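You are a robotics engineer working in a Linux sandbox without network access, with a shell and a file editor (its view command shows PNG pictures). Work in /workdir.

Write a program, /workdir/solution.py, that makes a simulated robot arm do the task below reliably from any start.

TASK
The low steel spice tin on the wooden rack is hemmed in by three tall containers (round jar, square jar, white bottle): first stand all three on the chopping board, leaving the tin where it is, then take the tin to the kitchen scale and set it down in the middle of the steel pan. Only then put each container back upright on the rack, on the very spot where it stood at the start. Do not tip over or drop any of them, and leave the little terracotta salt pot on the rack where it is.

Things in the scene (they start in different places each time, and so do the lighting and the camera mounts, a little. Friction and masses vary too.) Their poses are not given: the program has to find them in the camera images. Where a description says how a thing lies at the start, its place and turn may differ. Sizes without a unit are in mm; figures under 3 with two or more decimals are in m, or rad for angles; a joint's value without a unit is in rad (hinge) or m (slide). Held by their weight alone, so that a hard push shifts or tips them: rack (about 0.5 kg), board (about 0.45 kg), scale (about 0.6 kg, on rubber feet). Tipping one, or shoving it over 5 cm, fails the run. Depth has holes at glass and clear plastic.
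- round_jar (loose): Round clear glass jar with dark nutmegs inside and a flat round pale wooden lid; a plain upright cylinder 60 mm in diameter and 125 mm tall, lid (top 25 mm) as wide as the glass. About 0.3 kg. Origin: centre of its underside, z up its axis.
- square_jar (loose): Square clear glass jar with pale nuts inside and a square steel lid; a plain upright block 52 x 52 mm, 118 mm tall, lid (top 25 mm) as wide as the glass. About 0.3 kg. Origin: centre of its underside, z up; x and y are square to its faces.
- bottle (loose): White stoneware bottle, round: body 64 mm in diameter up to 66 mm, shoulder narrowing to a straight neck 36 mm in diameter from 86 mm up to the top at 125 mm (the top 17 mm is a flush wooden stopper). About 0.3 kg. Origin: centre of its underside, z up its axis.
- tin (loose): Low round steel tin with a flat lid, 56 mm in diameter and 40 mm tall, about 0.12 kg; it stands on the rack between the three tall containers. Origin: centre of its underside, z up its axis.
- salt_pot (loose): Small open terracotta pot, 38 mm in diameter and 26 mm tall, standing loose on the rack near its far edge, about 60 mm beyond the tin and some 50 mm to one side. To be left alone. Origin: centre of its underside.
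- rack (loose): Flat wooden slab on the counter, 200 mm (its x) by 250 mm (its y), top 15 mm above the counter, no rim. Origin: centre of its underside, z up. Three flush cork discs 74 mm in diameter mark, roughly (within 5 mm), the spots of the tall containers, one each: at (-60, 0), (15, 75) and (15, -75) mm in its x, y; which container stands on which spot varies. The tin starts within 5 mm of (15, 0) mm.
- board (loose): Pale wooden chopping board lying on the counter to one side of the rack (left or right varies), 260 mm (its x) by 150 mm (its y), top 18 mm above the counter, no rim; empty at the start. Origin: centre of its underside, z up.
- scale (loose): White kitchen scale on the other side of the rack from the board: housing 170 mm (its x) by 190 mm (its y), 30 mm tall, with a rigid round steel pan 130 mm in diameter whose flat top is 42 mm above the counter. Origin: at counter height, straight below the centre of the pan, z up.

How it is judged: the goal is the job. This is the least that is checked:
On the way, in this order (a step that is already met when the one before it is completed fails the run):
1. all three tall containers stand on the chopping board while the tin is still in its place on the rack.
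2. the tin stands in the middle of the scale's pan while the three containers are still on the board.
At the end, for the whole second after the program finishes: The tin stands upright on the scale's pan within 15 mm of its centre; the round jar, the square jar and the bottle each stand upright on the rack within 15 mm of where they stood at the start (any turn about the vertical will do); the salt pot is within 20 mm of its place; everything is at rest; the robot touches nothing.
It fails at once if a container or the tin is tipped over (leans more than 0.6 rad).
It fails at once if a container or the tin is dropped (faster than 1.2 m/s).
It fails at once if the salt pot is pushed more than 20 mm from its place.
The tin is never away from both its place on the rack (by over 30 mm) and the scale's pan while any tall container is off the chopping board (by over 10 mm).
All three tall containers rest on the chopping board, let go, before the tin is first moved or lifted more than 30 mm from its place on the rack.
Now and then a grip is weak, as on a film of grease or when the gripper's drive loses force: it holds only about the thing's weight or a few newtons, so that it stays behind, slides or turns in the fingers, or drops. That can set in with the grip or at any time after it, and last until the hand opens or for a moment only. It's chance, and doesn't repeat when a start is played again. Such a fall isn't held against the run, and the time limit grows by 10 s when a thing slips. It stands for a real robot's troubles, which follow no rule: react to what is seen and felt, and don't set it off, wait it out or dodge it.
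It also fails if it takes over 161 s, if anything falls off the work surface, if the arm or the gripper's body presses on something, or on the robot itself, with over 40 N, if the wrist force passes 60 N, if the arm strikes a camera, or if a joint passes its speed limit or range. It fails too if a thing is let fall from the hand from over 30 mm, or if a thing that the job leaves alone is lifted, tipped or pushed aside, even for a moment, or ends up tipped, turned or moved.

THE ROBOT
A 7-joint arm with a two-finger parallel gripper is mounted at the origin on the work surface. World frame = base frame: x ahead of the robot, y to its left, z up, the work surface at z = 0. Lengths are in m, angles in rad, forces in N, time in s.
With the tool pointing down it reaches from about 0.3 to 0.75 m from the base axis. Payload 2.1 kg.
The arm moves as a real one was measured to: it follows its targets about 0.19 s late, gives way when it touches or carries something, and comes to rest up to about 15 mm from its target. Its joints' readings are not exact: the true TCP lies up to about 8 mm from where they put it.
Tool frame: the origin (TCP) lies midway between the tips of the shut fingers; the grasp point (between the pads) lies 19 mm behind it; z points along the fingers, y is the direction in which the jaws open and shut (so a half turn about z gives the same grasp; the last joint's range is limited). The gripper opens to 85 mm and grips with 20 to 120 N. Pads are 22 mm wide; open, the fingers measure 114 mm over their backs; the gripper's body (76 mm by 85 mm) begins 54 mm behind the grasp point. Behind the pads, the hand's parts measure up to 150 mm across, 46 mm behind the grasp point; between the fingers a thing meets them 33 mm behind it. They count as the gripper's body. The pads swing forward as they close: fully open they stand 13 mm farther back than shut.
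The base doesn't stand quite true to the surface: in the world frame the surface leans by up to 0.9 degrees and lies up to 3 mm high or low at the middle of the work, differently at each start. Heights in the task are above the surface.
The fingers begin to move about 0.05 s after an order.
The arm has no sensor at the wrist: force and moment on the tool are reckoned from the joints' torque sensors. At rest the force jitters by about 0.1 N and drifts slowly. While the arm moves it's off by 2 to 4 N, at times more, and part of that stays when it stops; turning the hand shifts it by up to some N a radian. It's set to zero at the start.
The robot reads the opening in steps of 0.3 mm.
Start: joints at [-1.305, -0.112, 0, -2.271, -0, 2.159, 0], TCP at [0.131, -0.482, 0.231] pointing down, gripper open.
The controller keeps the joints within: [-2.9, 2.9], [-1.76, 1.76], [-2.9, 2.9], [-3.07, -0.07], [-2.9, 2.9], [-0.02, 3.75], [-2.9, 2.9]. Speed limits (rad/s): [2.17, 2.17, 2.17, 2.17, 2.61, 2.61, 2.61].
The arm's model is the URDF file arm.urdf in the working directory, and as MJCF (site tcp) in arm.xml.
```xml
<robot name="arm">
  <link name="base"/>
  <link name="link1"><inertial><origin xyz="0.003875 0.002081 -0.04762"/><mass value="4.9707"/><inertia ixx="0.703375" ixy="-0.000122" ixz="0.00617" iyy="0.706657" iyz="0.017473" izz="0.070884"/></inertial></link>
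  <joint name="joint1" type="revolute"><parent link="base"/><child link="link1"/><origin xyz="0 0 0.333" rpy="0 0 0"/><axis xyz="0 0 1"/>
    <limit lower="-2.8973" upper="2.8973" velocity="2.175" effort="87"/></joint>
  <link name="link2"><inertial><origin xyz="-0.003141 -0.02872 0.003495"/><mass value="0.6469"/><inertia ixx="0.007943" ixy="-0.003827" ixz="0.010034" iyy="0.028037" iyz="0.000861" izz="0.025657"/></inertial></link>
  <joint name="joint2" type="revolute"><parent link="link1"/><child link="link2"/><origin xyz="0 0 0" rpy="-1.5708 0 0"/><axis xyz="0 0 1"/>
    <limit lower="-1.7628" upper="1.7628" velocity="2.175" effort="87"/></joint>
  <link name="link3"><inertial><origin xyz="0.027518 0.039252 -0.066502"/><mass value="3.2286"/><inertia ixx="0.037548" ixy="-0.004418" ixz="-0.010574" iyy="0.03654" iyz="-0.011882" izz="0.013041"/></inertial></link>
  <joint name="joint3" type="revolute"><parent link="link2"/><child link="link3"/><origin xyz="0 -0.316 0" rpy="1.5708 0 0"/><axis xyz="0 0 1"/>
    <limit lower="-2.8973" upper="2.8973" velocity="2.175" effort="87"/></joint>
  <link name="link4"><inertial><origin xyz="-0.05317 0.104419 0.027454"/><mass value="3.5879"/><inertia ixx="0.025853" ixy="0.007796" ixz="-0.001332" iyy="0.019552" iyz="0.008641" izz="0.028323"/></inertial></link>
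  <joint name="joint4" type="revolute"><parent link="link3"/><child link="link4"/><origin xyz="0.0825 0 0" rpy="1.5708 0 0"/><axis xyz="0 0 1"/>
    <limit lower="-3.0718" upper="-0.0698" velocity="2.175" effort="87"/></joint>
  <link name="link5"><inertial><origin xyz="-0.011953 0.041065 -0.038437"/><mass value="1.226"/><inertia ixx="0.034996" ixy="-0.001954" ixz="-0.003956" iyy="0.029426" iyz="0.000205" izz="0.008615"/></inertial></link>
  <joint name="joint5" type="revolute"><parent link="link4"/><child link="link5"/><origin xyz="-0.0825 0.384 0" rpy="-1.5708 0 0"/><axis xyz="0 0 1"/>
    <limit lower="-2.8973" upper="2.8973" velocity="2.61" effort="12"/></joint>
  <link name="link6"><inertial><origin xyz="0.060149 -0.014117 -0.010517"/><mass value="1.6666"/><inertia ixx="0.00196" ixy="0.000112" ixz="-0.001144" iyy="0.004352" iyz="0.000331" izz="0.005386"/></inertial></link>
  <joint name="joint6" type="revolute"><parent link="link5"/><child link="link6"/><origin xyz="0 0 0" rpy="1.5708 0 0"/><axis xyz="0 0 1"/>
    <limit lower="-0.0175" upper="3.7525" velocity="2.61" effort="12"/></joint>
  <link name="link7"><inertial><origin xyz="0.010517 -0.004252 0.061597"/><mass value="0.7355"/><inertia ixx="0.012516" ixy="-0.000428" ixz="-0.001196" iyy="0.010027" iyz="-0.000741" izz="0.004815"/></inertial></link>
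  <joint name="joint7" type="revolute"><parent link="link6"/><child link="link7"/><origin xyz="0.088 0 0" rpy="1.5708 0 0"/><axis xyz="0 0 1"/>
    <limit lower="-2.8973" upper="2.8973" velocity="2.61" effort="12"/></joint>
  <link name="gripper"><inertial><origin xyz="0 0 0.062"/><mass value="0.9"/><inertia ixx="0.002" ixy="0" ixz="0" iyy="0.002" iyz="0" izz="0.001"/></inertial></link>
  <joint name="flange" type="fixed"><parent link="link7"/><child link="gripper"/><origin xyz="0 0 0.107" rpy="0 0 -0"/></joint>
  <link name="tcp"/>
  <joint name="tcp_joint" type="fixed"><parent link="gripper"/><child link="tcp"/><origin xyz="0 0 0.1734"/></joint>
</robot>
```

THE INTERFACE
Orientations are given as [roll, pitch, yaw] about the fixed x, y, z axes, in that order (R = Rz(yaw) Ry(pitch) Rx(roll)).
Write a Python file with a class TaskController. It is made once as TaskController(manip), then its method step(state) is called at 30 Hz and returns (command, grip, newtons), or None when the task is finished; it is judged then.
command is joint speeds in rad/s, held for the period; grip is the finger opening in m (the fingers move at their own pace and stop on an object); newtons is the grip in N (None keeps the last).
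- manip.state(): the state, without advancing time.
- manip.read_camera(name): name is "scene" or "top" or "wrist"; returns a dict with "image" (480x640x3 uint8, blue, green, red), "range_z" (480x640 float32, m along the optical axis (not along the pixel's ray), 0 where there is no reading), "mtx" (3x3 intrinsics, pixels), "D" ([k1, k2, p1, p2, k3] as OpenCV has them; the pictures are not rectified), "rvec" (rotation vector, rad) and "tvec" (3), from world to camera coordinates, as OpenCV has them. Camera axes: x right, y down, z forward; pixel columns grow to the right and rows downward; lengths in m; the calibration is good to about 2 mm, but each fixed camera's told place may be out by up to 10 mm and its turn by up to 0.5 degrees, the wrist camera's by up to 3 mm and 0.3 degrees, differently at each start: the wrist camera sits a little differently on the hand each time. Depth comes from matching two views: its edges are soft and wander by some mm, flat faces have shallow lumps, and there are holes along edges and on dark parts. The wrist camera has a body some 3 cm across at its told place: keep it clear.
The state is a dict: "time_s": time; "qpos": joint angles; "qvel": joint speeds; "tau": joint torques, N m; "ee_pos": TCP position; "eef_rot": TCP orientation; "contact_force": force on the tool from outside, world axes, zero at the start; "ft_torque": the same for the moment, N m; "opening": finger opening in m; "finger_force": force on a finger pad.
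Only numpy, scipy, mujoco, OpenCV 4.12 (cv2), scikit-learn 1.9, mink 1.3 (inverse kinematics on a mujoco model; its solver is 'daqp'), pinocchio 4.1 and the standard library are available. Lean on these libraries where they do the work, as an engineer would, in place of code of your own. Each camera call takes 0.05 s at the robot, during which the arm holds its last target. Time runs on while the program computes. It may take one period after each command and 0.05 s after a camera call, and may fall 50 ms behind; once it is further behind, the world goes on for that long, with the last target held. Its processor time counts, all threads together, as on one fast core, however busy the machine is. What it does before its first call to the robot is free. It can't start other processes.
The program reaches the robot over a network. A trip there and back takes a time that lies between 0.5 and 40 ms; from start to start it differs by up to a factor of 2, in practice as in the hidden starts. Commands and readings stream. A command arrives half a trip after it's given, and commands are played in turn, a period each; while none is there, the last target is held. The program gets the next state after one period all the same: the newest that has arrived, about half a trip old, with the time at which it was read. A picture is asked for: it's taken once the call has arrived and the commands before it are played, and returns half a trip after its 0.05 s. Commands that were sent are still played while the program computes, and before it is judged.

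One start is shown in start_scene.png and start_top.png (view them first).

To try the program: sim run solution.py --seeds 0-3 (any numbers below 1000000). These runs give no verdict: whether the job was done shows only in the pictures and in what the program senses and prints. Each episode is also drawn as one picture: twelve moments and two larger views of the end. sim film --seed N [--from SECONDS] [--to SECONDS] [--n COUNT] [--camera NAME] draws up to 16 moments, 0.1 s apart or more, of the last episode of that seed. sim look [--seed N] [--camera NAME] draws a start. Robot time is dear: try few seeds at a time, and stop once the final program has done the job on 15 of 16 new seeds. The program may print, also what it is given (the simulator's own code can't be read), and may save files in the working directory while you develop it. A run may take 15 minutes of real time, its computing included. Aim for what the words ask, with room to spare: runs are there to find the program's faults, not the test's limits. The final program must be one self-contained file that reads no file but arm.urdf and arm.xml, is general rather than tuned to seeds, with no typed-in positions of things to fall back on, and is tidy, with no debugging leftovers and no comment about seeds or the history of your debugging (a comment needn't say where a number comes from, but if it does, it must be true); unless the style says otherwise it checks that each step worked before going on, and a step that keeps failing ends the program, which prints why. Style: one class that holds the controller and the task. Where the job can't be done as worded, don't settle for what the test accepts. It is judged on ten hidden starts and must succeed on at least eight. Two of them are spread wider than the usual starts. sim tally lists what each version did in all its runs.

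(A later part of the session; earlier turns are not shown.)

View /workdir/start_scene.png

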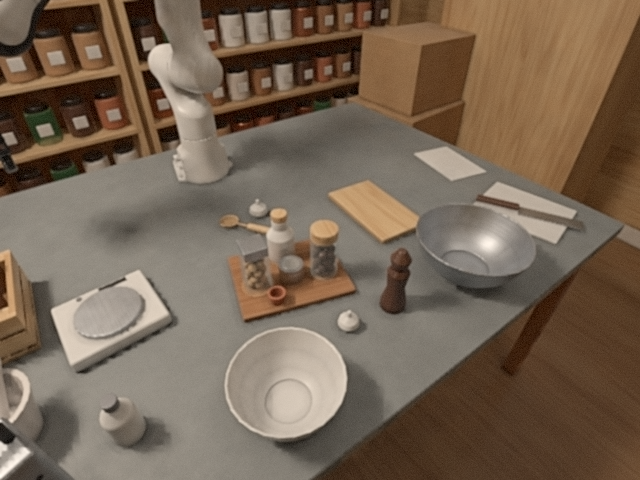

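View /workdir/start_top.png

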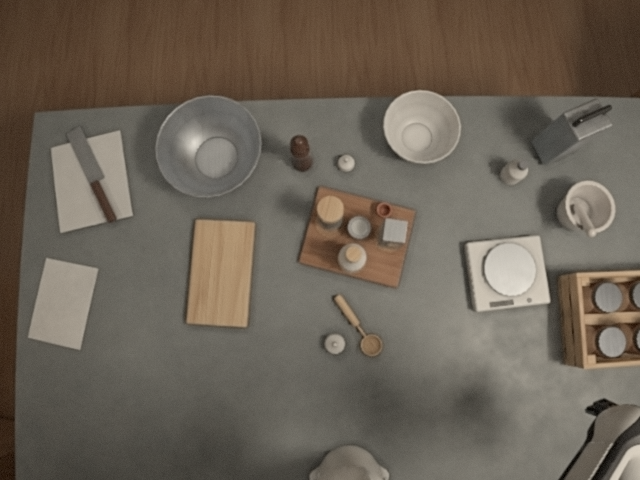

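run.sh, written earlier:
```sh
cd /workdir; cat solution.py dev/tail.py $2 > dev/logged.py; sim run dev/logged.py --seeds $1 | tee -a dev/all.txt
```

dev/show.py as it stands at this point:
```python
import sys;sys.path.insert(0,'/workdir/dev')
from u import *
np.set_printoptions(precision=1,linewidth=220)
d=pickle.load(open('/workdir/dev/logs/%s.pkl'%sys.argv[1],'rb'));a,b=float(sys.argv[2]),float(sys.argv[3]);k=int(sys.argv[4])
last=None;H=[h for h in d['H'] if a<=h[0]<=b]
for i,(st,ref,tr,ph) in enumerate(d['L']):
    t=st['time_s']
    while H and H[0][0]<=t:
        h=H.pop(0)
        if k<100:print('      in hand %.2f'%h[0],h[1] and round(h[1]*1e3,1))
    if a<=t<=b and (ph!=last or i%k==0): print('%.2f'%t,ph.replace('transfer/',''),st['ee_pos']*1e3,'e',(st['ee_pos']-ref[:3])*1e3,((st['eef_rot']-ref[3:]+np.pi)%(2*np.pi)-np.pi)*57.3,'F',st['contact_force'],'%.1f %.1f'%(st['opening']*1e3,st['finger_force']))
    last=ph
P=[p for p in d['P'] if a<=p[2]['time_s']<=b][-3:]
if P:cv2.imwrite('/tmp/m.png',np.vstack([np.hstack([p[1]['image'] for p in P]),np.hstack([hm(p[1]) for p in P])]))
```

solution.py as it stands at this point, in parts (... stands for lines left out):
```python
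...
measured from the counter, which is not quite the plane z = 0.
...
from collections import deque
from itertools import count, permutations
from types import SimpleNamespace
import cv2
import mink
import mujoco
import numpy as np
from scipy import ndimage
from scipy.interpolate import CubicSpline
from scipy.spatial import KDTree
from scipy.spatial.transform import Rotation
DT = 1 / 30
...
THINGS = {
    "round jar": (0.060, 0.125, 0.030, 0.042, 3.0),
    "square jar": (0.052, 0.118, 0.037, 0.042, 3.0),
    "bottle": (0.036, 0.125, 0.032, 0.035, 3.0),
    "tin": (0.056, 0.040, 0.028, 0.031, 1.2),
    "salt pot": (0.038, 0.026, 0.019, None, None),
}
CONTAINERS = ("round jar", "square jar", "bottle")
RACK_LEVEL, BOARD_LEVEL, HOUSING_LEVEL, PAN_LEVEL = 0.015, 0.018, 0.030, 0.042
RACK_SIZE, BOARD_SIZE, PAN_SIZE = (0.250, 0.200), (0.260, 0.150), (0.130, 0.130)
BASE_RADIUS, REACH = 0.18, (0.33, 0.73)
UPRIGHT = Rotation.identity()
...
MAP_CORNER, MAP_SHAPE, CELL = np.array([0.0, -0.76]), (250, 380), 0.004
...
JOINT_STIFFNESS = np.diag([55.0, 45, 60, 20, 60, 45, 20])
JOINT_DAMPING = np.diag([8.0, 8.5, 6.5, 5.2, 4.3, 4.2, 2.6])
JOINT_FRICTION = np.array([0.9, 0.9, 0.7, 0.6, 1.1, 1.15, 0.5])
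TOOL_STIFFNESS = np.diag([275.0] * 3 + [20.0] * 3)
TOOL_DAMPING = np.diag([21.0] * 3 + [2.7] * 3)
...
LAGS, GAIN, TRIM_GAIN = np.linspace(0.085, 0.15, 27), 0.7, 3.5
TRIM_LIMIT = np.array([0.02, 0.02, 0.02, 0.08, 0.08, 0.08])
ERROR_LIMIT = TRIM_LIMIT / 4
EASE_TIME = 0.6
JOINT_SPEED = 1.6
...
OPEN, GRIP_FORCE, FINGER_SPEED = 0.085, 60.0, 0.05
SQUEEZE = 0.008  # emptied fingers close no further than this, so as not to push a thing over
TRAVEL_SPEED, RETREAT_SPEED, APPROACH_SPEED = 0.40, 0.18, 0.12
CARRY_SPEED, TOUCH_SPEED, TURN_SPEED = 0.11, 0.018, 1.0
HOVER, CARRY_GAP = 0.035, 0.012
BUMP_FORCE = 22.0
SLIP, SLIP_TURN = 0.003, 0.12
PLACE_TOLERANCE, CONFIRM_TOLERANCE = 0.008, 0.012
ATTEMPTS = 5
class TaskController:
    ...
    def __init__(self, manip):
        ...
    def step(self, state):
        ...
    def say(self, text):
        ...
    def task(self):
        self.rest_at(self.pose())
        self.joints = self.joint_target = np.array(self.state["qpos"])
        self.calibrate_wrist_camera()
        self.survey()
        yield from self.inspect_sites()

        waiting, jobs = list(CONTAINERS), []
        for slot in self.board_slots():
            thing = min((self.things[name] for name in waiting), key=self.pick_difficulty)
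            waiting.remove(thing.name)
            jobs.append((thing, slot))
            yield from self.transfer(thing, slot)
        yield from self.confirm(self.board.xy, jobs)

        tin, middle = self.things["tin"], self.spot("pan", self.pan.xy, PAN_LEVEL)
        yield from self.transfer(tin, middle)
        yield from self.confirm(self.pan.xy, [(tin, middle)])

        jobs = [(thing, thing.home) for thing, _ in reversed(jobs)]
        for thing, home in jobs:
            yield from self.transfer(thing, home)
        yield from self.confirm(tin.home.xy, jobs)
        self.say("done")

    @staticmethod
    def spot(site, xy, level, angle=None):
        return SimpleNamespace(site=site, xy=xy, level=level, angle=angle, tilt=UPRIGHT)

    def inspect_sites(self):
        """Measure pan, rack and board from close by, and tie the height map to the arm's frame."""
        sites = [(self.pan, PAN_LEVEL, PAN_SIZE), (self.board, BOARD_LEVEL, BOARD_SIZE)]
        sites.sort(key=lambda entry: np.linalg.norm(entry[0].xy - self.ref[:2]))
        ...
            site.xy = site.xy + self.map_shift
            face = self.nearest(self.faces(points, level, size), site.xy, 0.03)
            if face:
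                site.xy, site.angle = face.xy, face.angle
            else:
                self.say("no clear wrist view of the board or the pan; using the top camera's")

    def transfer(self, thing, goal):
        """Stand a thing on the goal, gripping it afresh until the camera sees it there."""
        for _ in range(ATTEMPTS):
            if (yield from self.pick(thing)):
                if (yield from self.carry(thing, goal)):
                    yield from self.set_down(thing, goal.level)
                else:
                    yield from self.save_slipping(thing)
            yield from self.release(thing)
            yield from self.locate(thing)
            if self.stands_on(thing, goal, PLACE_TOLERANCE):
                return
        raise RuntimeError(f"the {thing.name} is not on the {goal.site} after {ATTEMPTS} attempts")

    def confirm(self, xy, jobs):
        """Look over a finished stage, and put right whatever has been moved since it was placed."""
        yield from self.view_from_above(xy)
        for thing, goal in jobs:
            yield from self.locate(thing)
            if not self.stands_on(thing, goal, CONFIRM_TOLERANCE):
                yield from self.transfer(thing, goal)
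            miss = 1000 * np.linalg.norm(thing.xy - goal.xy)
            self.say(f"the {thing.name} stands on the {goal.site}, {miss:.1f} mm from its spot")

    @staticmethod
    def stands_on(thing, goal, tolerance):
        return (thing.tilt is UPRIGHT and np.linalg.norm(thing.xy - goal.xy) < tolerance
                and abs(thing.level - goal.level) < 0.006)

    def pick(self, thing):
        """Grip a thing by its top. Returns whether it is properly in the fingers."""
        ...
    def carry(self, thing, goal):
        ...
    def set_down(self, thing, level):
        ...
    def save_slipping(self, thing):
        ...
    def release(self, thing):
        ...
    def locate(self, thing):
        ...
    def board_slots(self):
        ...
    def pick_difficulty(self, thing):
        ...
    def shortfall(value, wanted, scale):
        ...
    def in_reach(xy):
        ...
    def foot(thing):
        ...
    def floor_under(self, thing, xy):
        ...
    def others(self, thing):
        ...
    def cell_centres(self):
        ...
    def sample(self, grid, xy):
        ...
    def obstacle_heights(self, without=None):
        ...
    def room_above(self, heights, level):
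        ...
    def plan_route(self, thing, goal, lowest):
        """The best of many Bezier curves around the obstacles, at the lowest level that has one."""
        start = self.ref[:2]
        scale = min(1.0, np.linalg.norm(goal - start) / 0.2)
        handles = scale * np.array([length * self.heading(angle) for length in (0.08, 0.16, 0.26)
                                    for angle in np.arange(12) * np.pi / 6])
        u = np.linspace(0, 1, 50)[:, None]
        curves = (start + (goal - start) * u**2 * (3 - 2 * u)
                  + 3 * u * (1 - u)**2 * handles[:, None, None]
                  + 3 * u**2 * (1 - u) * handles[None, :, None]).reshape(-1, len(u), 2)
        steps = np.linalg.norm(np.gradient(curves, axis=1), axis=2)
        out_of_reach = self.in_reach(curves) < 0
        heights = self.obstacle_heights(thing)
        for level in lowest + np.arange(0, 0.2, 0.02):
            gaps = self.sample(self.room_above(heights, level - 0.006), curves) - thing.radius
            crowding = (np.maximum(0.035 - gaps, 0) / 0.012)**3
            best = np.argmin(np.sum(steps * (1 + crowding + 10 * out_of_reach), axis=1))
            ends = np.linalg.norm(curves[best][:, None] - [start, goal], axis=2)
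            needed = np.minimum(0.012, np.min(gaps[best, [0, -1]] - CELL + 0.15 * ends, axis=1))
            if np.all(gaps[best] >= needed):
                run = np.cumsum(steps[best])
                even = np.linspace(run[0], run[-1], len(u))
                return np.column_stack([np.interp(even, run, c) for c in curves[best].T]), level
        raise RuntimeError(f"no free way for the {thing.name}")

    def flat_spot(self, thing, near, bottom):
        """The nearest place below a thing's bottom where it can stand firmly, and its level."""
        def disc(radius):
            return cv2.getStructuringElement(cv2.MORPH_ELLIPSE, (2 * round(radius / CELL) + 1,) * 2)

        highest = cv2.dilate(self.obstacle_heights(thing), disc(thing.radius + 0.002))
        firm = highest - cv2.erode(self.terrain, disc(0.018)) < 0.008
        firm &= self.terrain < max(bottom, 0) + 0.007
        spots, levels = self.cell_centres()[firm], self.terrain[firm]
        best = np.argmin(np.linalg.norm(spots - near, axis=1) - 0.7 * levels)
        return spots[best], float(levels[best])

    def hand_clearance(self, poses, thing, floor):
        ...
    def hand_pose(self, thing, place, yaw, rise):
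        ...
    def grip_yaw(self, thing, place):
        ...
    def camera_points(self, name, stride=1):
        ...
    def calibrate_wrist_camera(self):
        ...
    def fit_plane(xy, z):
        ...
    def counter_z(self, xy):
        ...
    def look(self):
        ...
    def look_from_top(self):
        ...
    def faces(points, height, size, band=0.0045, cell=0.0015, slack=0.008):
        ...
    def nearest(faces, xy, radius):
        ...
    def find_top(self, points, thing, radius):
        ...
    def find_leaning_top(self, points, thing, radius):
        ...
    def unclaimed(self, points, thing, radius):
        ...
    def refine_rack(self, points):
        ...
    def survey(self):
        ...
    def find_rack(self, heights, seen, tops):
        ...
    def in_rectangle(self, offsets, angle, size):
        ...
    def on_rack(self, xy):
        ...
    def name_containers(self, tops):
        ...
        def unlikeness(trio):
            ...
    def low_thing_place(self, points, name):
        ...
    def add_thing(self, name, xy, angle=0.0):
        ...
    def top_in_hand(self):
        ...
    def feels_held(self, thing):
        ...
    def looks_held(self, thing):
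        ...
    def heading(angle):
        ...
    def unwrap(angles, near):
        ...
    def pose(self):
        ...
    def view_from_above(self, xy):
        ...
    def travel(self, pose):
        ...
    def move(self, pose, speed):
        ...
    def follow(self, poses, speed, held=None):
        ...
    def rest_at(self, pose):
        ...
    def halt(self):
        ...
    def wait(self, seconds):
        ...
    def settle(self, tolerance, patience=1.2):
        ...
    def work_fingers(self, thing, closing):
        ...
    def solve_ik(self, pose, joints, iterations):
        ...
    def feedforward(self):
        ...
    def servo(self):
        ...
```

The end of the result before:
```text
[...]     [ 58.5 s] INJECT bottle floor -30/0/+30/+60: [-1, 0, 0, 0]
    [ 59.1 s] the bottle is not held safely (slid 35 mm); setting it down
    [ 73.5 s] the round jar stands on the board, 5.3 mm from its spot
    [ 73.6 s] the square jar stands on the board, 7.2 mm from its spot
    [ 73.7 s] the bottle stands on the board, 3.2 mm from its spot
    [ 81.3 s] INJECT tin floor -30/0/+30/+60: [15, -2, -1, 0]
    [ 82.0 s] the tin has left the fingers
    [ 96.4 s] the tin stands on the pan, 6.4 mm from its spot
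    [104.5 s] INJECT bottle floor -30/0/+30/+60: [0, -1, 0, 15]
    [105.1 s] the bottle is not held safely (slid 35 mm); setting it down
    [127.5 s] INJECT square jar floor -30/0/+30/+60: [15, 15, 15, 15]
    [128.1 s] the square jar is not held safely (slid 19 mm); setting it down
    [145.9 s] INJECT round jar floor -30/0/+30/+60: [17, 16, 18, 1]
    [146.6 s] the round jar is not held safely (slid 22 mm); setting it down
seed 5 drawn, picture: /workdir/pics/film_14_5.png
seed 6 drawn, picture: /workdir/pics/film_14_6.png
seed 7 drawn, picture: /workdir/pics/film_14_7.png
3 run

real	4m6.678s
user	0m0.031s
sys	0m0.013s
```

```bash
cd /workdir; sed -i "s/h\[1\] and round(h\[1\]\*1e3,1))/h[1] and round(h[1]*1e3,1),h[1] and np.round(h[2][:2]*100))/" dev/show.py; python dev/show.py 740a0 54.3 55.6 1 | cut -c1-150;cp /tmp/m.png /tmp/m2.png; python dev/show.py 39f4d 51.8 58 3 | cut -c1-150 | head -70; sim film --seed 5 --from 51.9 --to 55.7 --n 16 --camera scene;sim film --seed 6 --from 54.4 --to 55.9 --n 16 --camera wrist
```

```text
      in hand 54.31 -40.1 [0. 1.]
54.31 carry/carry/follow [504.5  23.8 120. ] e [  0.7 -10.2   0. ] [-0.   0.3 -0. ] F [-5.3 -3.2 -3.1] 58.7 64.8
54.34 carry/carry/follow [504.3  27.7 120. ] e [  0.7 -10.   -0. ] [-0.   0.3 -0. ] F [-6.1 -2.5 -3.9] 58.7 64.8
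54.38 carry/carry/follow [504.1  31.4 120. ] e [ 0.6 -9.9 -0.1] [-0.   0.3 -0. ] F [-6.8 -3.2 -2.6] 58.7 64.8
54.41 carry/carry/follow [503.9  35.  120. ] e [  0.6 -10.   -0.1] [-0.   0.3  0. ] F [-5.6 -4.1 -2.7] 58.7 64.8
      in hand 54.50 -40.1 [0. 1.]
54.50 carry/carry/follow [503.1  45.1 120. ] e [ 0.3 -9.9 -0.2] [-0.   0.3 -0. ] F [-5.6 -2.8 -3.5] 58.7 64.8
54.53 carry/carry/follow [502.7  49.  120. ] e [ 0.1 -9.8 -0.2] [-0.   0.3 -0. ] F [-5.7 -1.7 -2.5] 58.7 64.8
54.57 carry/carry/follow [502.4  52.6 120. ] e [-0.1 -9.8 -0.3] [-0.   0.3  0. ] F [-6.6 -1.7 -3. ] 58.7 60.0
54.60 carry/carry/follow [502.  56. 120.] e [ -0.3 -10.   -0.3] [-0.   0.3  0. ] F [-6.5 -2.8 -1.6] 58.7 60.0
      in hand 54.68 -34.5 [-1.  1.]
54.68 carry/carry/follow/halt/wait [502.2  65.1 121. ] e [0. 0. 0.] [-0.   0.1  0. ] F [-5.1 -3.9 -0.9] 58.7 60.0
54.72 carry/carry/follow/halt/wait [502.6  69.  121.6] e [0.3 3.8 0.6] [-0.  0. -0.] F [-4.4 -4.   0.9] 58.7 60.0
54.75 carry/carry/follow/halt/wait [503.   72.5 122.3] e [0.7 7.4 1.3] [-0.  -0.1 -0. ] F [-5.7 -4.4  1.4] 58.7 60.0
54.78 carry/carry/follow/halt/wait [503.4  75.3 122.9] e [ 1.1 10.1  1.9] [-0.  -0.2  0.1] F [-4.8 -1.9  0.4] 58.7 60.0
54.82 carry/carry/follow/halt/wait [503.5  76.5 123.3] e [ 1.3 11.3  2.4] [ 0.  -0.2  0.2] F [-5.9 -2.7 -0.2] 58.7 60.0
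54.85 carry/carry/follow/halt/wait [503.7  76.1 123.6] e [ 1.4 11.   2.6] [ 0.  -0.2  0.1] F [-5.7 -3.4 -0.5] 58.7 60.0
54.88 carry/carry/follow/halt/wait [503.9  74.8 123.8] e [1.7 9.7 2.8] [ 0.  -0.3 -0. ] F [-6.5 -2.   0.5] 58.7 60.0
54.92 carry/carry/follow/halt/wait [504.2  72.9 123.8] e [2.  7.7 2.9] [ 0.  -0.3 -0.2] F [-6.6 -1.6  0.8] 58.7 60.0
54.95 carry/carry/follow/halt/wait [504.5  70.7 123.8] e [2.3 5.6 2.9] [ 0.  -0.3 -0.4] F [-6.2 -0.5  0.9] 58.7 60.0
54.98 carry/carry/follow/halt/wait [504.8  68.5 123.8] e [2.5 3.3 2.8] [-0.  -0.3 -0.5] F [-5.8 -0.7  0.6] 58.7 60.0
55.02 carry/carry/follow/halt/wait [505.   66.4 123.7] e [2.7 1.2 2.7] [-0.  -0.2 -0.6] F [-6.2 -0.2  0.1] 58.7 60.0
55.05 carry/carry/follow/halt/wait [505.   64.5 123.6] e [ 2.8 -0.6  2.6] [-0.  -0.2 -0.7] F [-5.8 -0.3  0.4] 58.7 60.0
      in hand 55.13 None None
55.13 release/work_fingers [504.7  61.4 123. ] e [ 2.4 -3.8  2. ] [-0.  -0.1 -0.6] F [-5.5  0.1  1.2] 58.7 60.0
55.17 release/work_fingers [504.3  61.  122.7] e [ 2.1 -4.1  1.7] [-0.  -0.1 -0.5] F [-5.1 -0.4  0.4] 58.7 60.0
55.20 release/work_fingers [503.9  61.  122.4] e [ 1.7 -4.2  1.4] [-0.  -0.1 -0.4] F [-5.  -0.3  0.2] 58.7 60.0
55.23 release/work_fingers [503.5  61.1 122.1] e [ 1.2 -4.1  1.1] [-0.  -0.  -0.4] F [-4.2 -0.8  0.6] 58.7 60.0
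55.27 release/work_fingers [502.8  61.1 121.6] e [ 0.6 -4.   0.6] [-0.   0.1 -0.4] F [-3.8 -1.   0.3] 58.7 60.0
55.30 release/work_fingers [502.1  61.2 121. ] e [-0.2 -3.9  0. ] [-0.   0.1 -0.4] F [-4.  -1.3  0.5] 58.7 60.0
55.33 release/work_fingers [501.3  61.4 120.4] e [-0.9 -3.7 -0.5] [-0.1  0.2 -0.3] F [-4.4 -1.6  0.7] 61.7 0.0
55.37 release/work_fingers [500.7  61.6 120. ] e [-1.5 -3.6 -1. ] [-0.1  0.3 -0.3] F [-4.5 -1.7  0.8] 63.0 0.0
55.40 release/work_fingers [500.3  61.7 119.7] e [-2.  -3.4 -1.3] [-0.1  0.3 -0.3] F [-4.2 -2.   0.8] 65.7 0.0
55.43 release/work_fingers [500.1  61.8 119.6] e [-2.1 -3.3 -1.4] [-0.1  0.3 -0.3] F [-4.1 -1.9  0.4] 70.0 0.0
55.47 release/work_fingers [500.1  61.9 119.6] e [-2.2 -3.3 -1.4] [-0.1  0.3 -0.3] F [-4.1 -1.8  0.6] 74.8 0.0
55.50 release/work_fingers [500.2  61.9 119.6] e [-2.1 -3.3 -1.4] [-0.1  0.3 -0.3] F [-4.2 -1.8  0.2] 79.0 0.0
55.53 release/move/follow [500.2  61.9 119.6] e [-2.  -3.3 -1.4] [-0.1  0.3 -0.3] F [-4.3 -2.1  0.3] 83.3 0.0
55.57 release/move/follow [500.3  61.9 119.6] e [-1.9 -3.2 -1.4] [-0.1  0.3 -0.3] F [-4.1 -2.5  0.3] 84.9 0.0
55.60 release/move/follow [500.4  61.9 119.7] e [-1.8 -3.2 -1.4] [-0.1  0.3 -0.3] F [-4.2 -2.6  0.2] 84.9 0.0
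      in hand 51.80 -40.8 [1. 0.]
51.87 carry/carry/follow [472.9  66.9 106.3] e [ 2.9 -9.1  0.5] [-0.   0.2  0.1] F [-0.2 -3.1 -1.8] 51.5 62.8
      in hand 51.98 -40.7 [ 1. -1.]
52.02 carry/carry/follow [467.   82.3 106. ] e [ 2.2 -9.3  0.1] [-0.1  0.3  0. ] F [-1.2 -3.8 -2.4] 51.5 62.8
      in hand 52.17 -39.8 [2. 1.]
52.17 carry/carry/follow [462.2  98.7 106.6] e [ 2.5 -9.6  0.6] [-0.1  0.2  0. ] F [-4.  -8.2 -0.9] 51.5 60.0
52.27 carry/carry/follow [460.7 109.  108.4] e [ 3.9 -9.9  2.3] [-0.1  0.   0. ] F [-1.5 -6.  -0.5] 51.5 60.0
      in hand 52.36 -24.2 [2. 1.]
52.36 carry/carry/follow/halt/wait [458.8 117.6 108.9] e [0. 0. 0.] [-0.  -0.1  0. ] F [ 0.  -6.1  0. ] 51.5 60.0
52.42 carry/carry/follow/halt/wait [456.9 124.8 108.9] e [-1.9  7.2 -0. ] [-0.  -0.1  0. ] F [-0.8 -5.8 -0.1] 51.5 60.0
52.52 carry/carry/follow/halt/wait [455.9 128.6 109. ] e [-2.9 10.9  0.1] [-0.  -0.1  0.2] F [-0.8 -3.1 -0.7] 51.5 60.0
52.62 carry/carry/follow/halt/wait [458.  123.5 109.5] e [-0.8  5.9  0.6] [-0.  -0.1 -0.3] F [-2.4 -1.5 -1. ] 51.5 60.0
52.73 carry/carry/follow/halt/wait [460.4 117.5 110.1] e [ 1.6 -0.1  1.1] [ 0.  -0.2 -0.6] F [-1.3 -1.6  0.2] 51.5 60.0
      in hand 52.81 -22.7 [ 2. -3.]
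52.81 save_slipping/move/follow [461.3 114.3 110.1] e [ 2.5 -3.4  1.2] [ 0.  -0.2 -0.5] F [-1.9 -2.7  0.8] 51.5 60.0
52.88 save_slipping/move/follow [461.4 113.7 110.1] e [ 2.5 -3.9  1.2] [ 0.  -0.2 -0.4] F [-2.1 -2.2  0.7] 51.5 60.0
52.98 save_slipping/move/follow [461.3 114.1 110.1] e [ 1.5 -3.1  1.2] [ 0.  -0.2 -0.3] F [-2.2 -2.8  0.1] 51.5 60.0
53.08 save_slipping/move/follow [461.8 114.4 110.3] e [-1.4 -1.4  1.4] [ 0.  -0.3 -0.2] F [-2.5 -3.1  0.3] 51.5 60.0
53.17 save_slipping/move/follow [465.1 114.9 111. ] e [-3.3  1.4  2. ] [ 0.1 -0.4  0.2] F [-2.4 -2.4  0.4] 51.5 60.0
53.27 save_slipping/move/follow [470.1 114.1 111.2] e [-3.1  2.7  2.3] [ 0.1 -0.4  0.3] F [-2.7 -3.   1.4] 51.5 60.0
53.38 save_slipping/move/follow [474.8 112.  110.8] e [-1.1  1.8  1.8] [ 0.  -0.3  0.3] F [-1.3 -2.2  1.4] 51.5 60.0
53.48 save_slipping/move/follow [477.4 110.  109.6] e [0.9 0.1 0.7] [ 0.  -0.2  0.1] F [-1.9 -2.9  1.4] 51.5 60.0
53.58 save_slipping/move/follow [477.4 109.4 108.7] e [ 0.8 -0.5 -0.2] [-0.  -0.1  0.1] F [-2.3 -2.3  1.6] 51.5 60.0
53.61 save_slipping/settle [477.4 109.4 108.7] e [ 0.8 -0.5 -0.2] [-0.  -0.1  0.1] F [-1.9 -2.6  2.5] 51.5 60.0
      in hand 53.73 None None
53.73 release/work_fingers [477.4 109.4 108.7] e [ 0.8 -0.5 -0.2] [-0.  -0.1  0.1] F [-2.1 -2.5  2.1] 51.5 60.0
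53.83 release/work_fingers [477.4 109.4 108.7] e [ 0.8 -0.5 -0.2] [-0.  -0.1  0.1] F [-1.8 -2.9  2.7] 51.5 60.0
53.93 release/work_fingers [476.7 109.2 108. ] e [ 0.1 -0.7 -0.9] [-0.  -0.   0.1] F [-1.9 -2.8  2.9] 54.5 0.0
54.03 release/work_fingers [475.9 109.1 107.1] e [-0.7 -0.9 -1.9] [-0.1  0.1  0.1] F [-1.4 -3.1  2.6] 62.2 0.0
54.13 release/work_fingers [475.8 109.  106.8] e [-0.8 -0.9 -2.1] [-0.1  0.1  0.1] F [-1.5 -3.1  2.4] 76.1 0.0
54.20 release/move/follow [475.8 109.  106.8] e [-0.8 -0.9 -2.1] [-0.1  0.1  0.1] F [-1.3 -2.9  2.7] 84.1 0.0
54.23 release/move/follow [475.8 109.  106.8] e [-0.8 -0.9 -2.1] [-0.1  0.1  0.1] F [-1.5 -2.9  2.9] 84.9 0.0
54.33 release/move/follow [475.8 109.  106.8] e [-0.8 -0.9 -3. ] [-0.1  0.1  0.1] F [-1.6 -2.7  3. ] 84.9 0.0
54.43 release/move/follow [475.9 109.1 107.1] e [-0.7 -0.9 -7.1] [-0.1  0.1  0.1] F [-2.  -3.   2.2] 84.9 0.0
54.53 release/move/follow [476.3 109.1 111.1] e [ -0.3  -0.8 -13.1] [-0.1  0.   0.1] F [-1.8 -2.9 -1. ] 84.9 0.0
54.63 release/move/follow [476.9 109.3 121.5] e [  0.3  -0.7 -17.9] [-0.1  0.   0.1] F [-1.4 -3.3 -1.7] 84.9 0.0
54.73 release/move/follow [477.2 109.3 136.7] e [  0.6  -0.6 -19.8] [-0.1  0.1  0.1] F [-0.4 -3.8 -2.8] 84.9 0.0
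54.83 release/move/follow [476.7 109.2 153.5] e [  0.1  -0.8 -17.8] [-0.1  0.2  0.1] F [-0.5 -2.4 -1.5] 84.9 0.0
54.93 release/move/follow [476.1 109.  168. ] e [ -0.5  -0.9 -13. ] [-0.1  0.2  0.1] F [-2.  -3.3 -1.2] 84.9 0.0
55.03 release/move/follow [476.2 109.  177.4] e [-0.4 -0.9 -7.7] [-0.1  0.1  0.1] F [-1.5 -3.9 -1.3] 84.9 0.0
55.13 release/move/follow [476.6 109.1 181.6] e [ 0.  -0.8 -4.3] [-0.1  0.   0. ] F [-0.9 -4.9 -1.1] 84.9 0.0
55.20 locate/settle [476.8 109.2 182.2] e [ 0.2 -0.8 -3.7] [-0.1 -0.1  0. ] F [-0.8 -4.6 -0.6] 84.9 0.0
55.23 locate/settle [476.8 109.2 182.2] e [ 0.2 -0.8 -3.7] [-0.1 -0.1  0.1] F [-0.8 -4.6 -1.3] 84.9 0.0
55.48 locate/view_from_above/travel/follow [476.8 109.3 182.3] e [ 0.2 -0.6 -3.6] [-0.1 -0.1  0.1] F [-0.8 -4.4 -1.1] 84.9 0.0
55.65 locate/view_from_above/travel/follow [477.1 109.5 182.8] e [ 0.4 -0.5 -3.9] [-0.  -0.1 -0. ] F [-0.9 -4.4 -0.9] 84.9 0.0
55.75 locate/view_from_above/travel/follow [477.3 109.5 184.4] e [ 0.1 -0.6 -7.7] [-0.  -0.1 -0.9] F [-1.8 -4.  -2.7] 84.9 0.0
55.85 locate/view_from_above/travel/follow [477.8 109.6 192.8] e [ -0.8  -0.8 -14.4] [-0.1  0.  -2.7] F [-2.5 -2.7 -3.3] 84.9 0.0
55.95 locate/view_from_above/travel/follow [479.9 110.2 210.7] e [ -1.1  -0.7 -21.6] [-0.1 -0.1 -4.4] F [-1.7 -3.6 -2.6] 84.9 0.0
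56.05 locate/view_from_above/travel/follow [481.3 110.9 236.3] e [ -2.2  -0.7 -23.2] [-0.1 -0.1 -4.5] F [-0.8 -3.3 -2.5] 84.9 0.0
56.15 locate/view_from_above/travel/follow [481.6 111.3 262. ] e [ -3.7  -0.6 -17. ] [-0.1  0.2 -2.9] F [-2.6 -4.8 -0.2] 84.9 0.0
56.25 locate/view_from_above/travel/follow [482.9 111.7 279.6] e [-3.3 -0.5 -8.3] [-0.1  0.3 -0.9] F [-1.4 -3.6  0.1] 84.9 0.0
56.35 locate/view_from_above/travel/follow [485.2 112.2 287.5] e [-1.1  0.  -2.4] [-0.1  0.2  0.1] F [-2.  -3.6  0.8] 84.9 0.0
56.45 locate/view_from_above/settle [486.9 112.6 290.1] e [0.5 0.4 0.1] [-0.1 -0.1  0.2] F [-1.  -3.9  0.8] 84.9 0.0
56.52 locate/settle [487.  112.7 290.4] e [0.7 0.5 0.4] [-0.1 -0.1  0.2] F [-1.7 -3.8 -0. ] 84.9 0.0
56.55 locate/settle [487.  112.6 290.4] e [0.7 0.5 0.4] [-0.1 -0.1  0.2] F [-1.6 -4.1  0.2] 84.9 0.0
56.63 locate/view_from_above/travel/follow [487.  112.6 290.4] e [0.7 0.5 0.4] [-0.1 -0.1  0.2] F [-1.4 -4.1  0.5] 84.9 0.0
56.80 locate/view_from_above/travel/follow [487.  112.6 290.4] e [0.7 0.5 0.4] [-0.1 -0.1  0.2] F [-1.2 -4.2  0.2] 84.9 0.0
56.90 locate/view_from_above/travel/follow [487.  112.6 290.4] e [0.7 0.5 0.4] [-0.1 -0.1  0.2] F [-1.1 -4.1  0.1] 84.9 0.0
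57.00 locate/view_from_above/travel/follow [487.  112.6 290.4] e [0.7 0.5 0.4] [-0.1 -0.1  0.2] F [-1.1 -4.1  0.3] 84.9 0.0
57.10 locate/view_from_above/travel/follow [487.  112.6 290.4] e [0.7 0.5 0.4] [-0.1 -0.1  0.2] F [-1.2 -3.9  0.2] 84.9 0.0
57.20 locate/view_from_above/travel/follow [487.  112.6 290.4] e [0.7 0.5 0.4] [-0.1 -0.1  0.2] F [-1.2 -4.  -0. ] 84.9 0.0
57.30 locate/view_from_above/travel/follow [487.  112.6 290.4] e [0.7 0.5 0.4] [-0.1 -0.1  0.2] F [-1.3 -4.   0.2] 84.9 0.0
57.37 locate/view_from_above/settle [487.  112.6 290.4] e [0.7 0.5 0.4] [-0.1 -0.1  0.2] F [-1.2 -3.9  0.1] 84.9 0.0
57.40 locate/view_from_above/settle [487.  112.6 290.4] e [0.7 0.5 0.4] [-0.1 -0.1  0.2] F [-1.2 -4.   0.1] 84.9 0.0
57.43 locate/settle [487.  112.6 290.4] e [0.7 0.5 0.4] [-0.1 -0.1  0.2] F [-1.2 -3.9  0.2] 84.9 0.0
picture: /workdir/pics/part_0_5.png
picture: /workdir/pics/part_1_6.png
```

View /workdir/pics/part_0_5.png

View /workdir/pics/part_1_6.png

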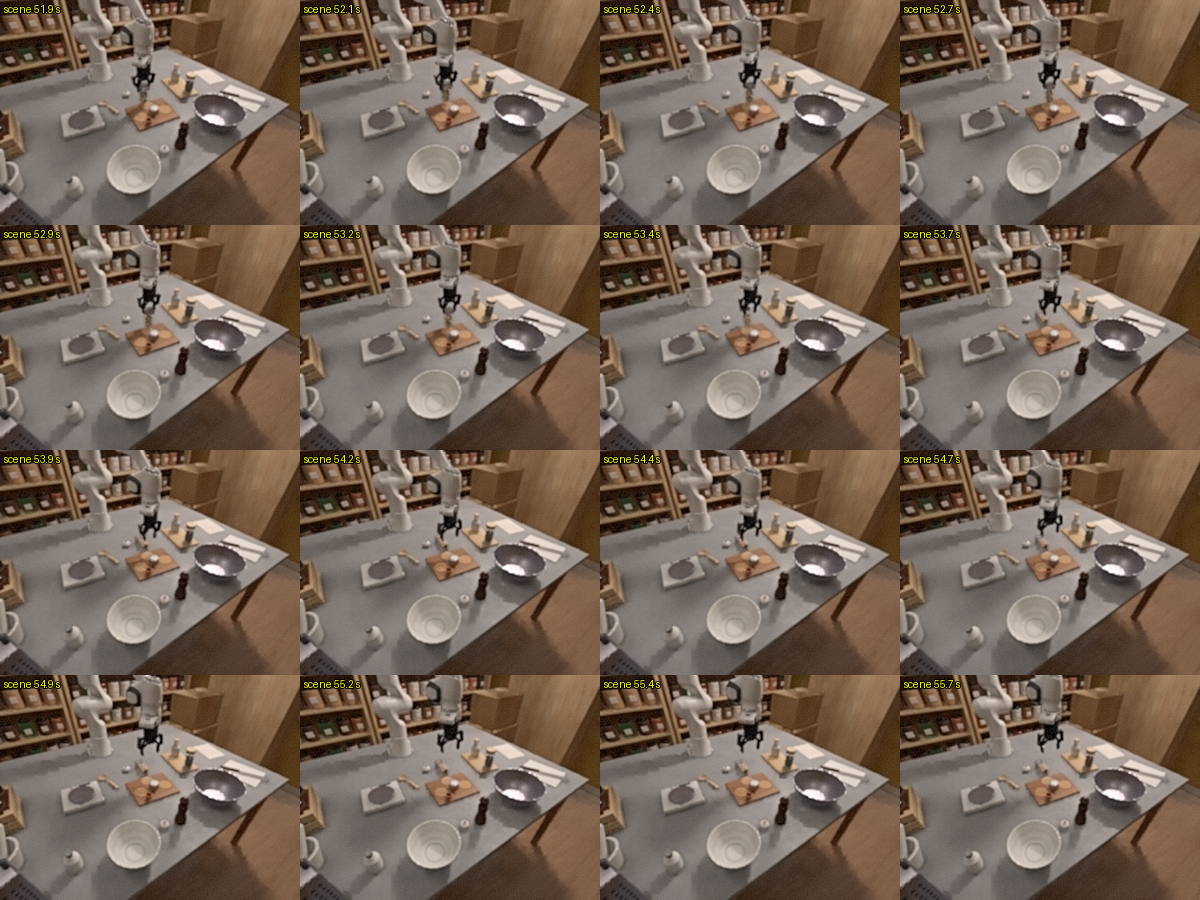

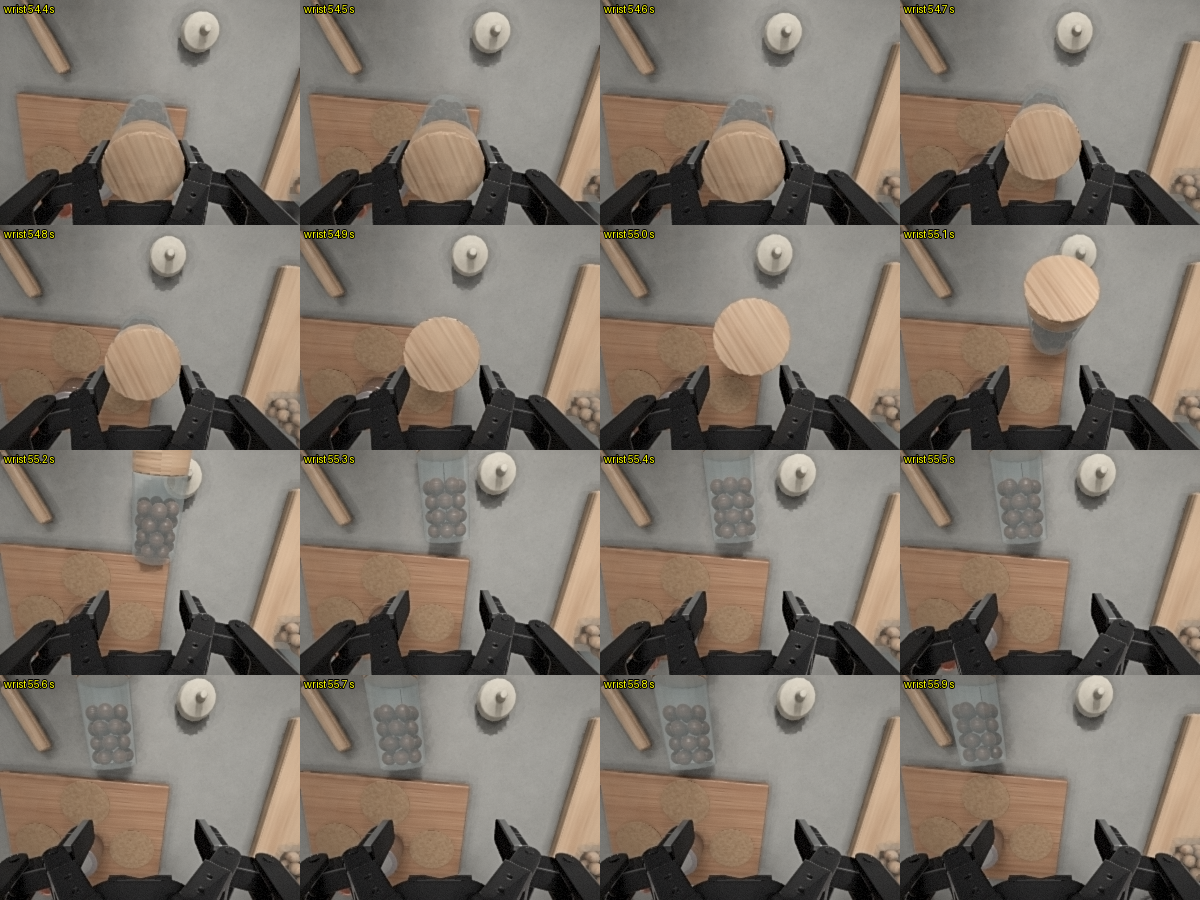

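```bash
cd /workdir; python - <<'E'
s=open('solution.py').read()
def rep(a,b):
    global s
    assert s.count(a)==1,a
    s=s.replace(a,b)
def cut(a,b,new):
    global s
    i=s.index(a);j=s.index(b,i);s=s[:i]+new+s[j:]
cut("        waiting, jobs = list","    @staticmethod\n    def spot",'''        tin = self.things["tin"]
        at_start = {name: self.spot("rack", thing.xy, RACK_LEVEL)
                    for name, thing in self.things.items()}

        waiting, jobs = list(CONTAINERS), []
        for slot in self.board_slots():
            thing = min((self.things[name] for name in waiting), key=self.pick_difficulty)
            waiting.remove(thing.name)
            jobs.append((thing, slot, slot))
            yield from self.transfer(thing, slot)
        yield from self.confirm(self.board.xy, jobs)

        middle = yield from self.find_pan_middle()
        yield from self.transfer(tin, middle)
        yield from self.confirm(self.pan.xy, [(tin, middle, self.spot("pan", self.pan.xy, PAN_LEVEL))])

        jobs = [(thing, thing.home, at_start[thing.name]) for thing, _, _ in reversed(jobs)]
        for thing, home, _ in jobs:
            yield from self.transfer(thing, home)
        yield from self.confirm(tin.home.xy, jobs)
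        self.say("done")

''')
rep('''    def transfer(self''','''    def find_pan_middle(self):
        """Measure the pan from low down, where errors in the camera's tilt matter little."""
        bearing = np.arctan2(self.pan.xy[1], self.pan.xy[0])
        yaw = bearing if self.in_reach(self.pan.xy * 1.1) > 0 else bearing - np.sign(bearing) * 1.4
        xy = self.pan.xy + 0.05 * self.heading(yaw)
        yield from self.travel(np.r_[xy, self.counter_z(xy) + PAN_LEVEL + 0.075, np.pi, 0, yaw])
        yield from self.settle(0.004)
        face = self.nearest(self.faces(self.look(), PAN_LEVEL, PAN_SIZE), self.pan.xy, 0.02)
        if not face:
            self.say("no clear close view of the pan; using the earlier one")
        return self.spot("pan", (face or self.pan).xy, PAN_LEVEL)

    def transfer(self''')
cut('        """Look over a finished','    @staticmethod\n    def stands_on','''        """Look over a finished stage, and put right whatever has moved since it was placed.

        Each job is a thing, its goal, and the goal as it appeared in the same view at the start.
        """
        yield from self.view_from_above(xy)
        for thing, goal, as_seen in jobs:
            yield from self.locate(thing)
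            if self.stands_on(thing, as_seen, CONFIRM_TOLERANCE):
                miss = 1000 * np.linalg.norm(thing.xy - as_seen.xy)
                self.say(f"the {thing.name} stands on the {goal.site}, {miss:.1f} mm from its spot")
            else:
                self.say(f"the {thing.name} is off its spot on the {goal.site}; placing it again")
                yield from self.transfer(thing, goal)

''')
rep('''        yield from self.locate(thing)
        if thing.home is None:
            thing.home = self.spot("rack", thing.xy, RACK_LEVEL, thing.angle)
''','''        expected = thing.xy
        yield from self.locate(thing)
        if thing.home is None:
            thing.home = self.spot("rack", thing.xy, RACK_LEVEL, thing.angle)
            for other in self.others(thing):
                if other.home is None:  # seen in the same distant view, so off by the same amount
                    other.xy = other.xy + thing.xy - expected
''')
rep('''for length in (0.08, 0.16, 0.26)
                                    for angle in np.arange(12) * np.pi / 6])''','''for length in (0.06, 0.11, 0.17, 0.25)
                                    for angle in np.arange(20) * np.pi / 10])''')
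rep("        out_of_reach = self.in_reach(curves) < 0\n",'''        on_brink = ~self.sample(self.firm_ground(thing, self.terrain), curves)
        risk = 1 + 6 * on_brink + 10 * (self.in_reach(curves) < 0)
''')
rep("(1 + crowding + 10 * out_of_reach)","(risk + crowding)")
rep('''"""The best of many Bezier curves around the obstacles, at the lowest level that has one."""''','''"""The best of many Bezier curves, clear of obstacles and brinks, and as low as can be."""''')
cut('    def flat_spot(','        spots, levels =','''    def firm_ground(self, thing, heights):
        """The cells where the thing would stand level, well supported around its middle."""
        def disc(radius):
            return cv2.getStructuringElement(cv2.MORPH_ELLIPSE, (2 * round(radius / CELL) + 1,) * 2)

        return (cv2.dilate(heights, disc(thing.radius + 0.002))
                - cv2.erode(self.terrain, disc(0.018))) < 0.008

    def flat_spot(self, thing, near, bottom):
        """The nearest place below a thing's bottom where it can stand firmly, and its level."""
        firm = self.firm_ground(thing, self.obstacle_heights(thing))
        firm &= self.terrain < max(bottom, 0) + 0.007
''')
open('solution.py','w').write(s)
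E
cat > dev/inject2.py <<'E'

# ---- recovery test: let things go just off an edge, hiding it from the finger sensors
_Logged=TaskController
class TaskController(_Logged):
    def __init__(s,m):
        super().__init__(m);s.n={};s.weak=None;s.t=None
        s.manip.f=lambda st:dict(st,finger_force=60.,opening=s.weak) if s.weak else st
    def carry(s,t,g):
        s.t=t if s.n.get(t.name,0)<{'pan':2,'rack':1,'board':0}[g.site] else None
        s.edge=CELL*ndimage.distance_transform_edt(s.terrain<(.036 if s.n.get(t.name) else .008))
        return (yield from super().carry(t,g))
    def step(s,st):
        r=super().step(st)
        if r is None:return r
        if s.t and s.ph.endswith('carry/follow') and np.linalg.norm(s.ref_speed[:2])>.08 and .012<s.sample(s.edge,st['ee_pos'][:2]+.25*s.ref_speed[:2])<.019:
            s.weak=s.t.opening;s.say('INJECT '+s.t.name);s.n[s.t.name]=s.n.get(s.t.name,0)+1;s.t=None
        if s.weak:
            if r[1]>s.weak+.004:s.weak=None
            else:return r[0],s.weak+.003,r[2]
        return r
E
time bash dev/run.sh 8-9 dev/inject2.py
```

```text
seed 8: stopped at 136.51 s: the program stopped with an error, or used up its computing time (136.51 s, 2.19 s of it while the program computed)
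  peaks (forces smoothed over 0.04 s; joint_speed as a share of its limit): {'wrist_N': 6.13, 'joint_speed': 0.48}
  printed:
    Traceback (most recent call last):
      File "/workdir/dev/logged.py", line 934, in step
        r=super().step(st)
      File "/workdir/dev/logged.py", line 917, in step
        pickle.dump(dict(L=s.L,P=s.P,H=s.H,terrain=s.terrain,shift=s.map_shift,things=s.things,planes=s.planes,pan=s.pan,rack=s.rack),open('/workdir/dev/logs/%s.pkl'%s.id,'wb'));print('LOG',s.id);return None
        ~~~~~~~~~~~^^^^^^^^^^^^^^^^^^^^^^^^^^^^^^^^^^^^^^^^^^^^^^^^^^^^^^^^^^^^^^^^^^^^^^^^^^^^^^^^^^^^^^^^^^^^^^^^^^^^^^^^^^^^^^^^^^^^^^^^^^^^^^^^^^^^^^^^^^^^^^^^^^^^^^^^^^^^^^
    OSError: [Errno 27] File too large
    [ 43.1 s] the square jar stands on the board, 3.5 mm from its spot
    [ 43.2 s] the round jar stands on the board, 1.9 mm from its spot
    [ 43.4 s] the bottle stands on the board, 4.9 mm from its spot
    [ 54.0 s] INJECT tin
    [ 54.7 s] the tin has left the fingers
    [ 68.8 s] the tin stands on the pan, 2.2 mm from its spot
    [ 75.8 s] INJECT bottle
    [ 76.4 s] the bottle is not held safely (slid 17 mm); setting it down
    [ 97.7 s] INJECT round jar
    [ 98.4 s] the round jar is not held safely (slid 26 mm); setting it down
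    [120.0 s] INJECT square jar
    [120.7 s] the square jar is not held safely (slid 21 mm); setting it down
    [134.0 s] the bottle stands on the rack, 0.9 mm from its spot
    [134.1 s] the round jar stands on the rack, 1.1 mm from its spot
    [134.3 s] the square jar stands on the rack, 0.8 mm from its spot
    [134.3 s] done
seed 9: ran (60.67 s, 1.66 s of it while the program computed)
  peaks (forces smoothed over 0.04 s; joint_speed as a share of its limit): {'wrist_N': 4.02, 'joint_speed': 0.56}
  printed:
    [ 44.4 s] the bottle stands on the board, 4.1 mm from its spot
    [ 44.5 s] the round jar stands on the board, 3.1 mm from its spot
    [ 44.6 s] the square jar stands on the board, 7.1 mm from its spot
    [ 54.7 s] INJECT tin
    [ 55.3 s] the tin has left the fingers
    [ 59.2 s] stopped: the top of the tin is not to be seen: it may have fallen over
    LOG d36ef
seed 8 drawn, picture: /workdir/pics/film_16_8.png
seed 9 drawn, picture: /workdir/pics/film_16_9.png
2 run

real	4m36.666s
user	0m0.039s
sys	0m0.009s
```

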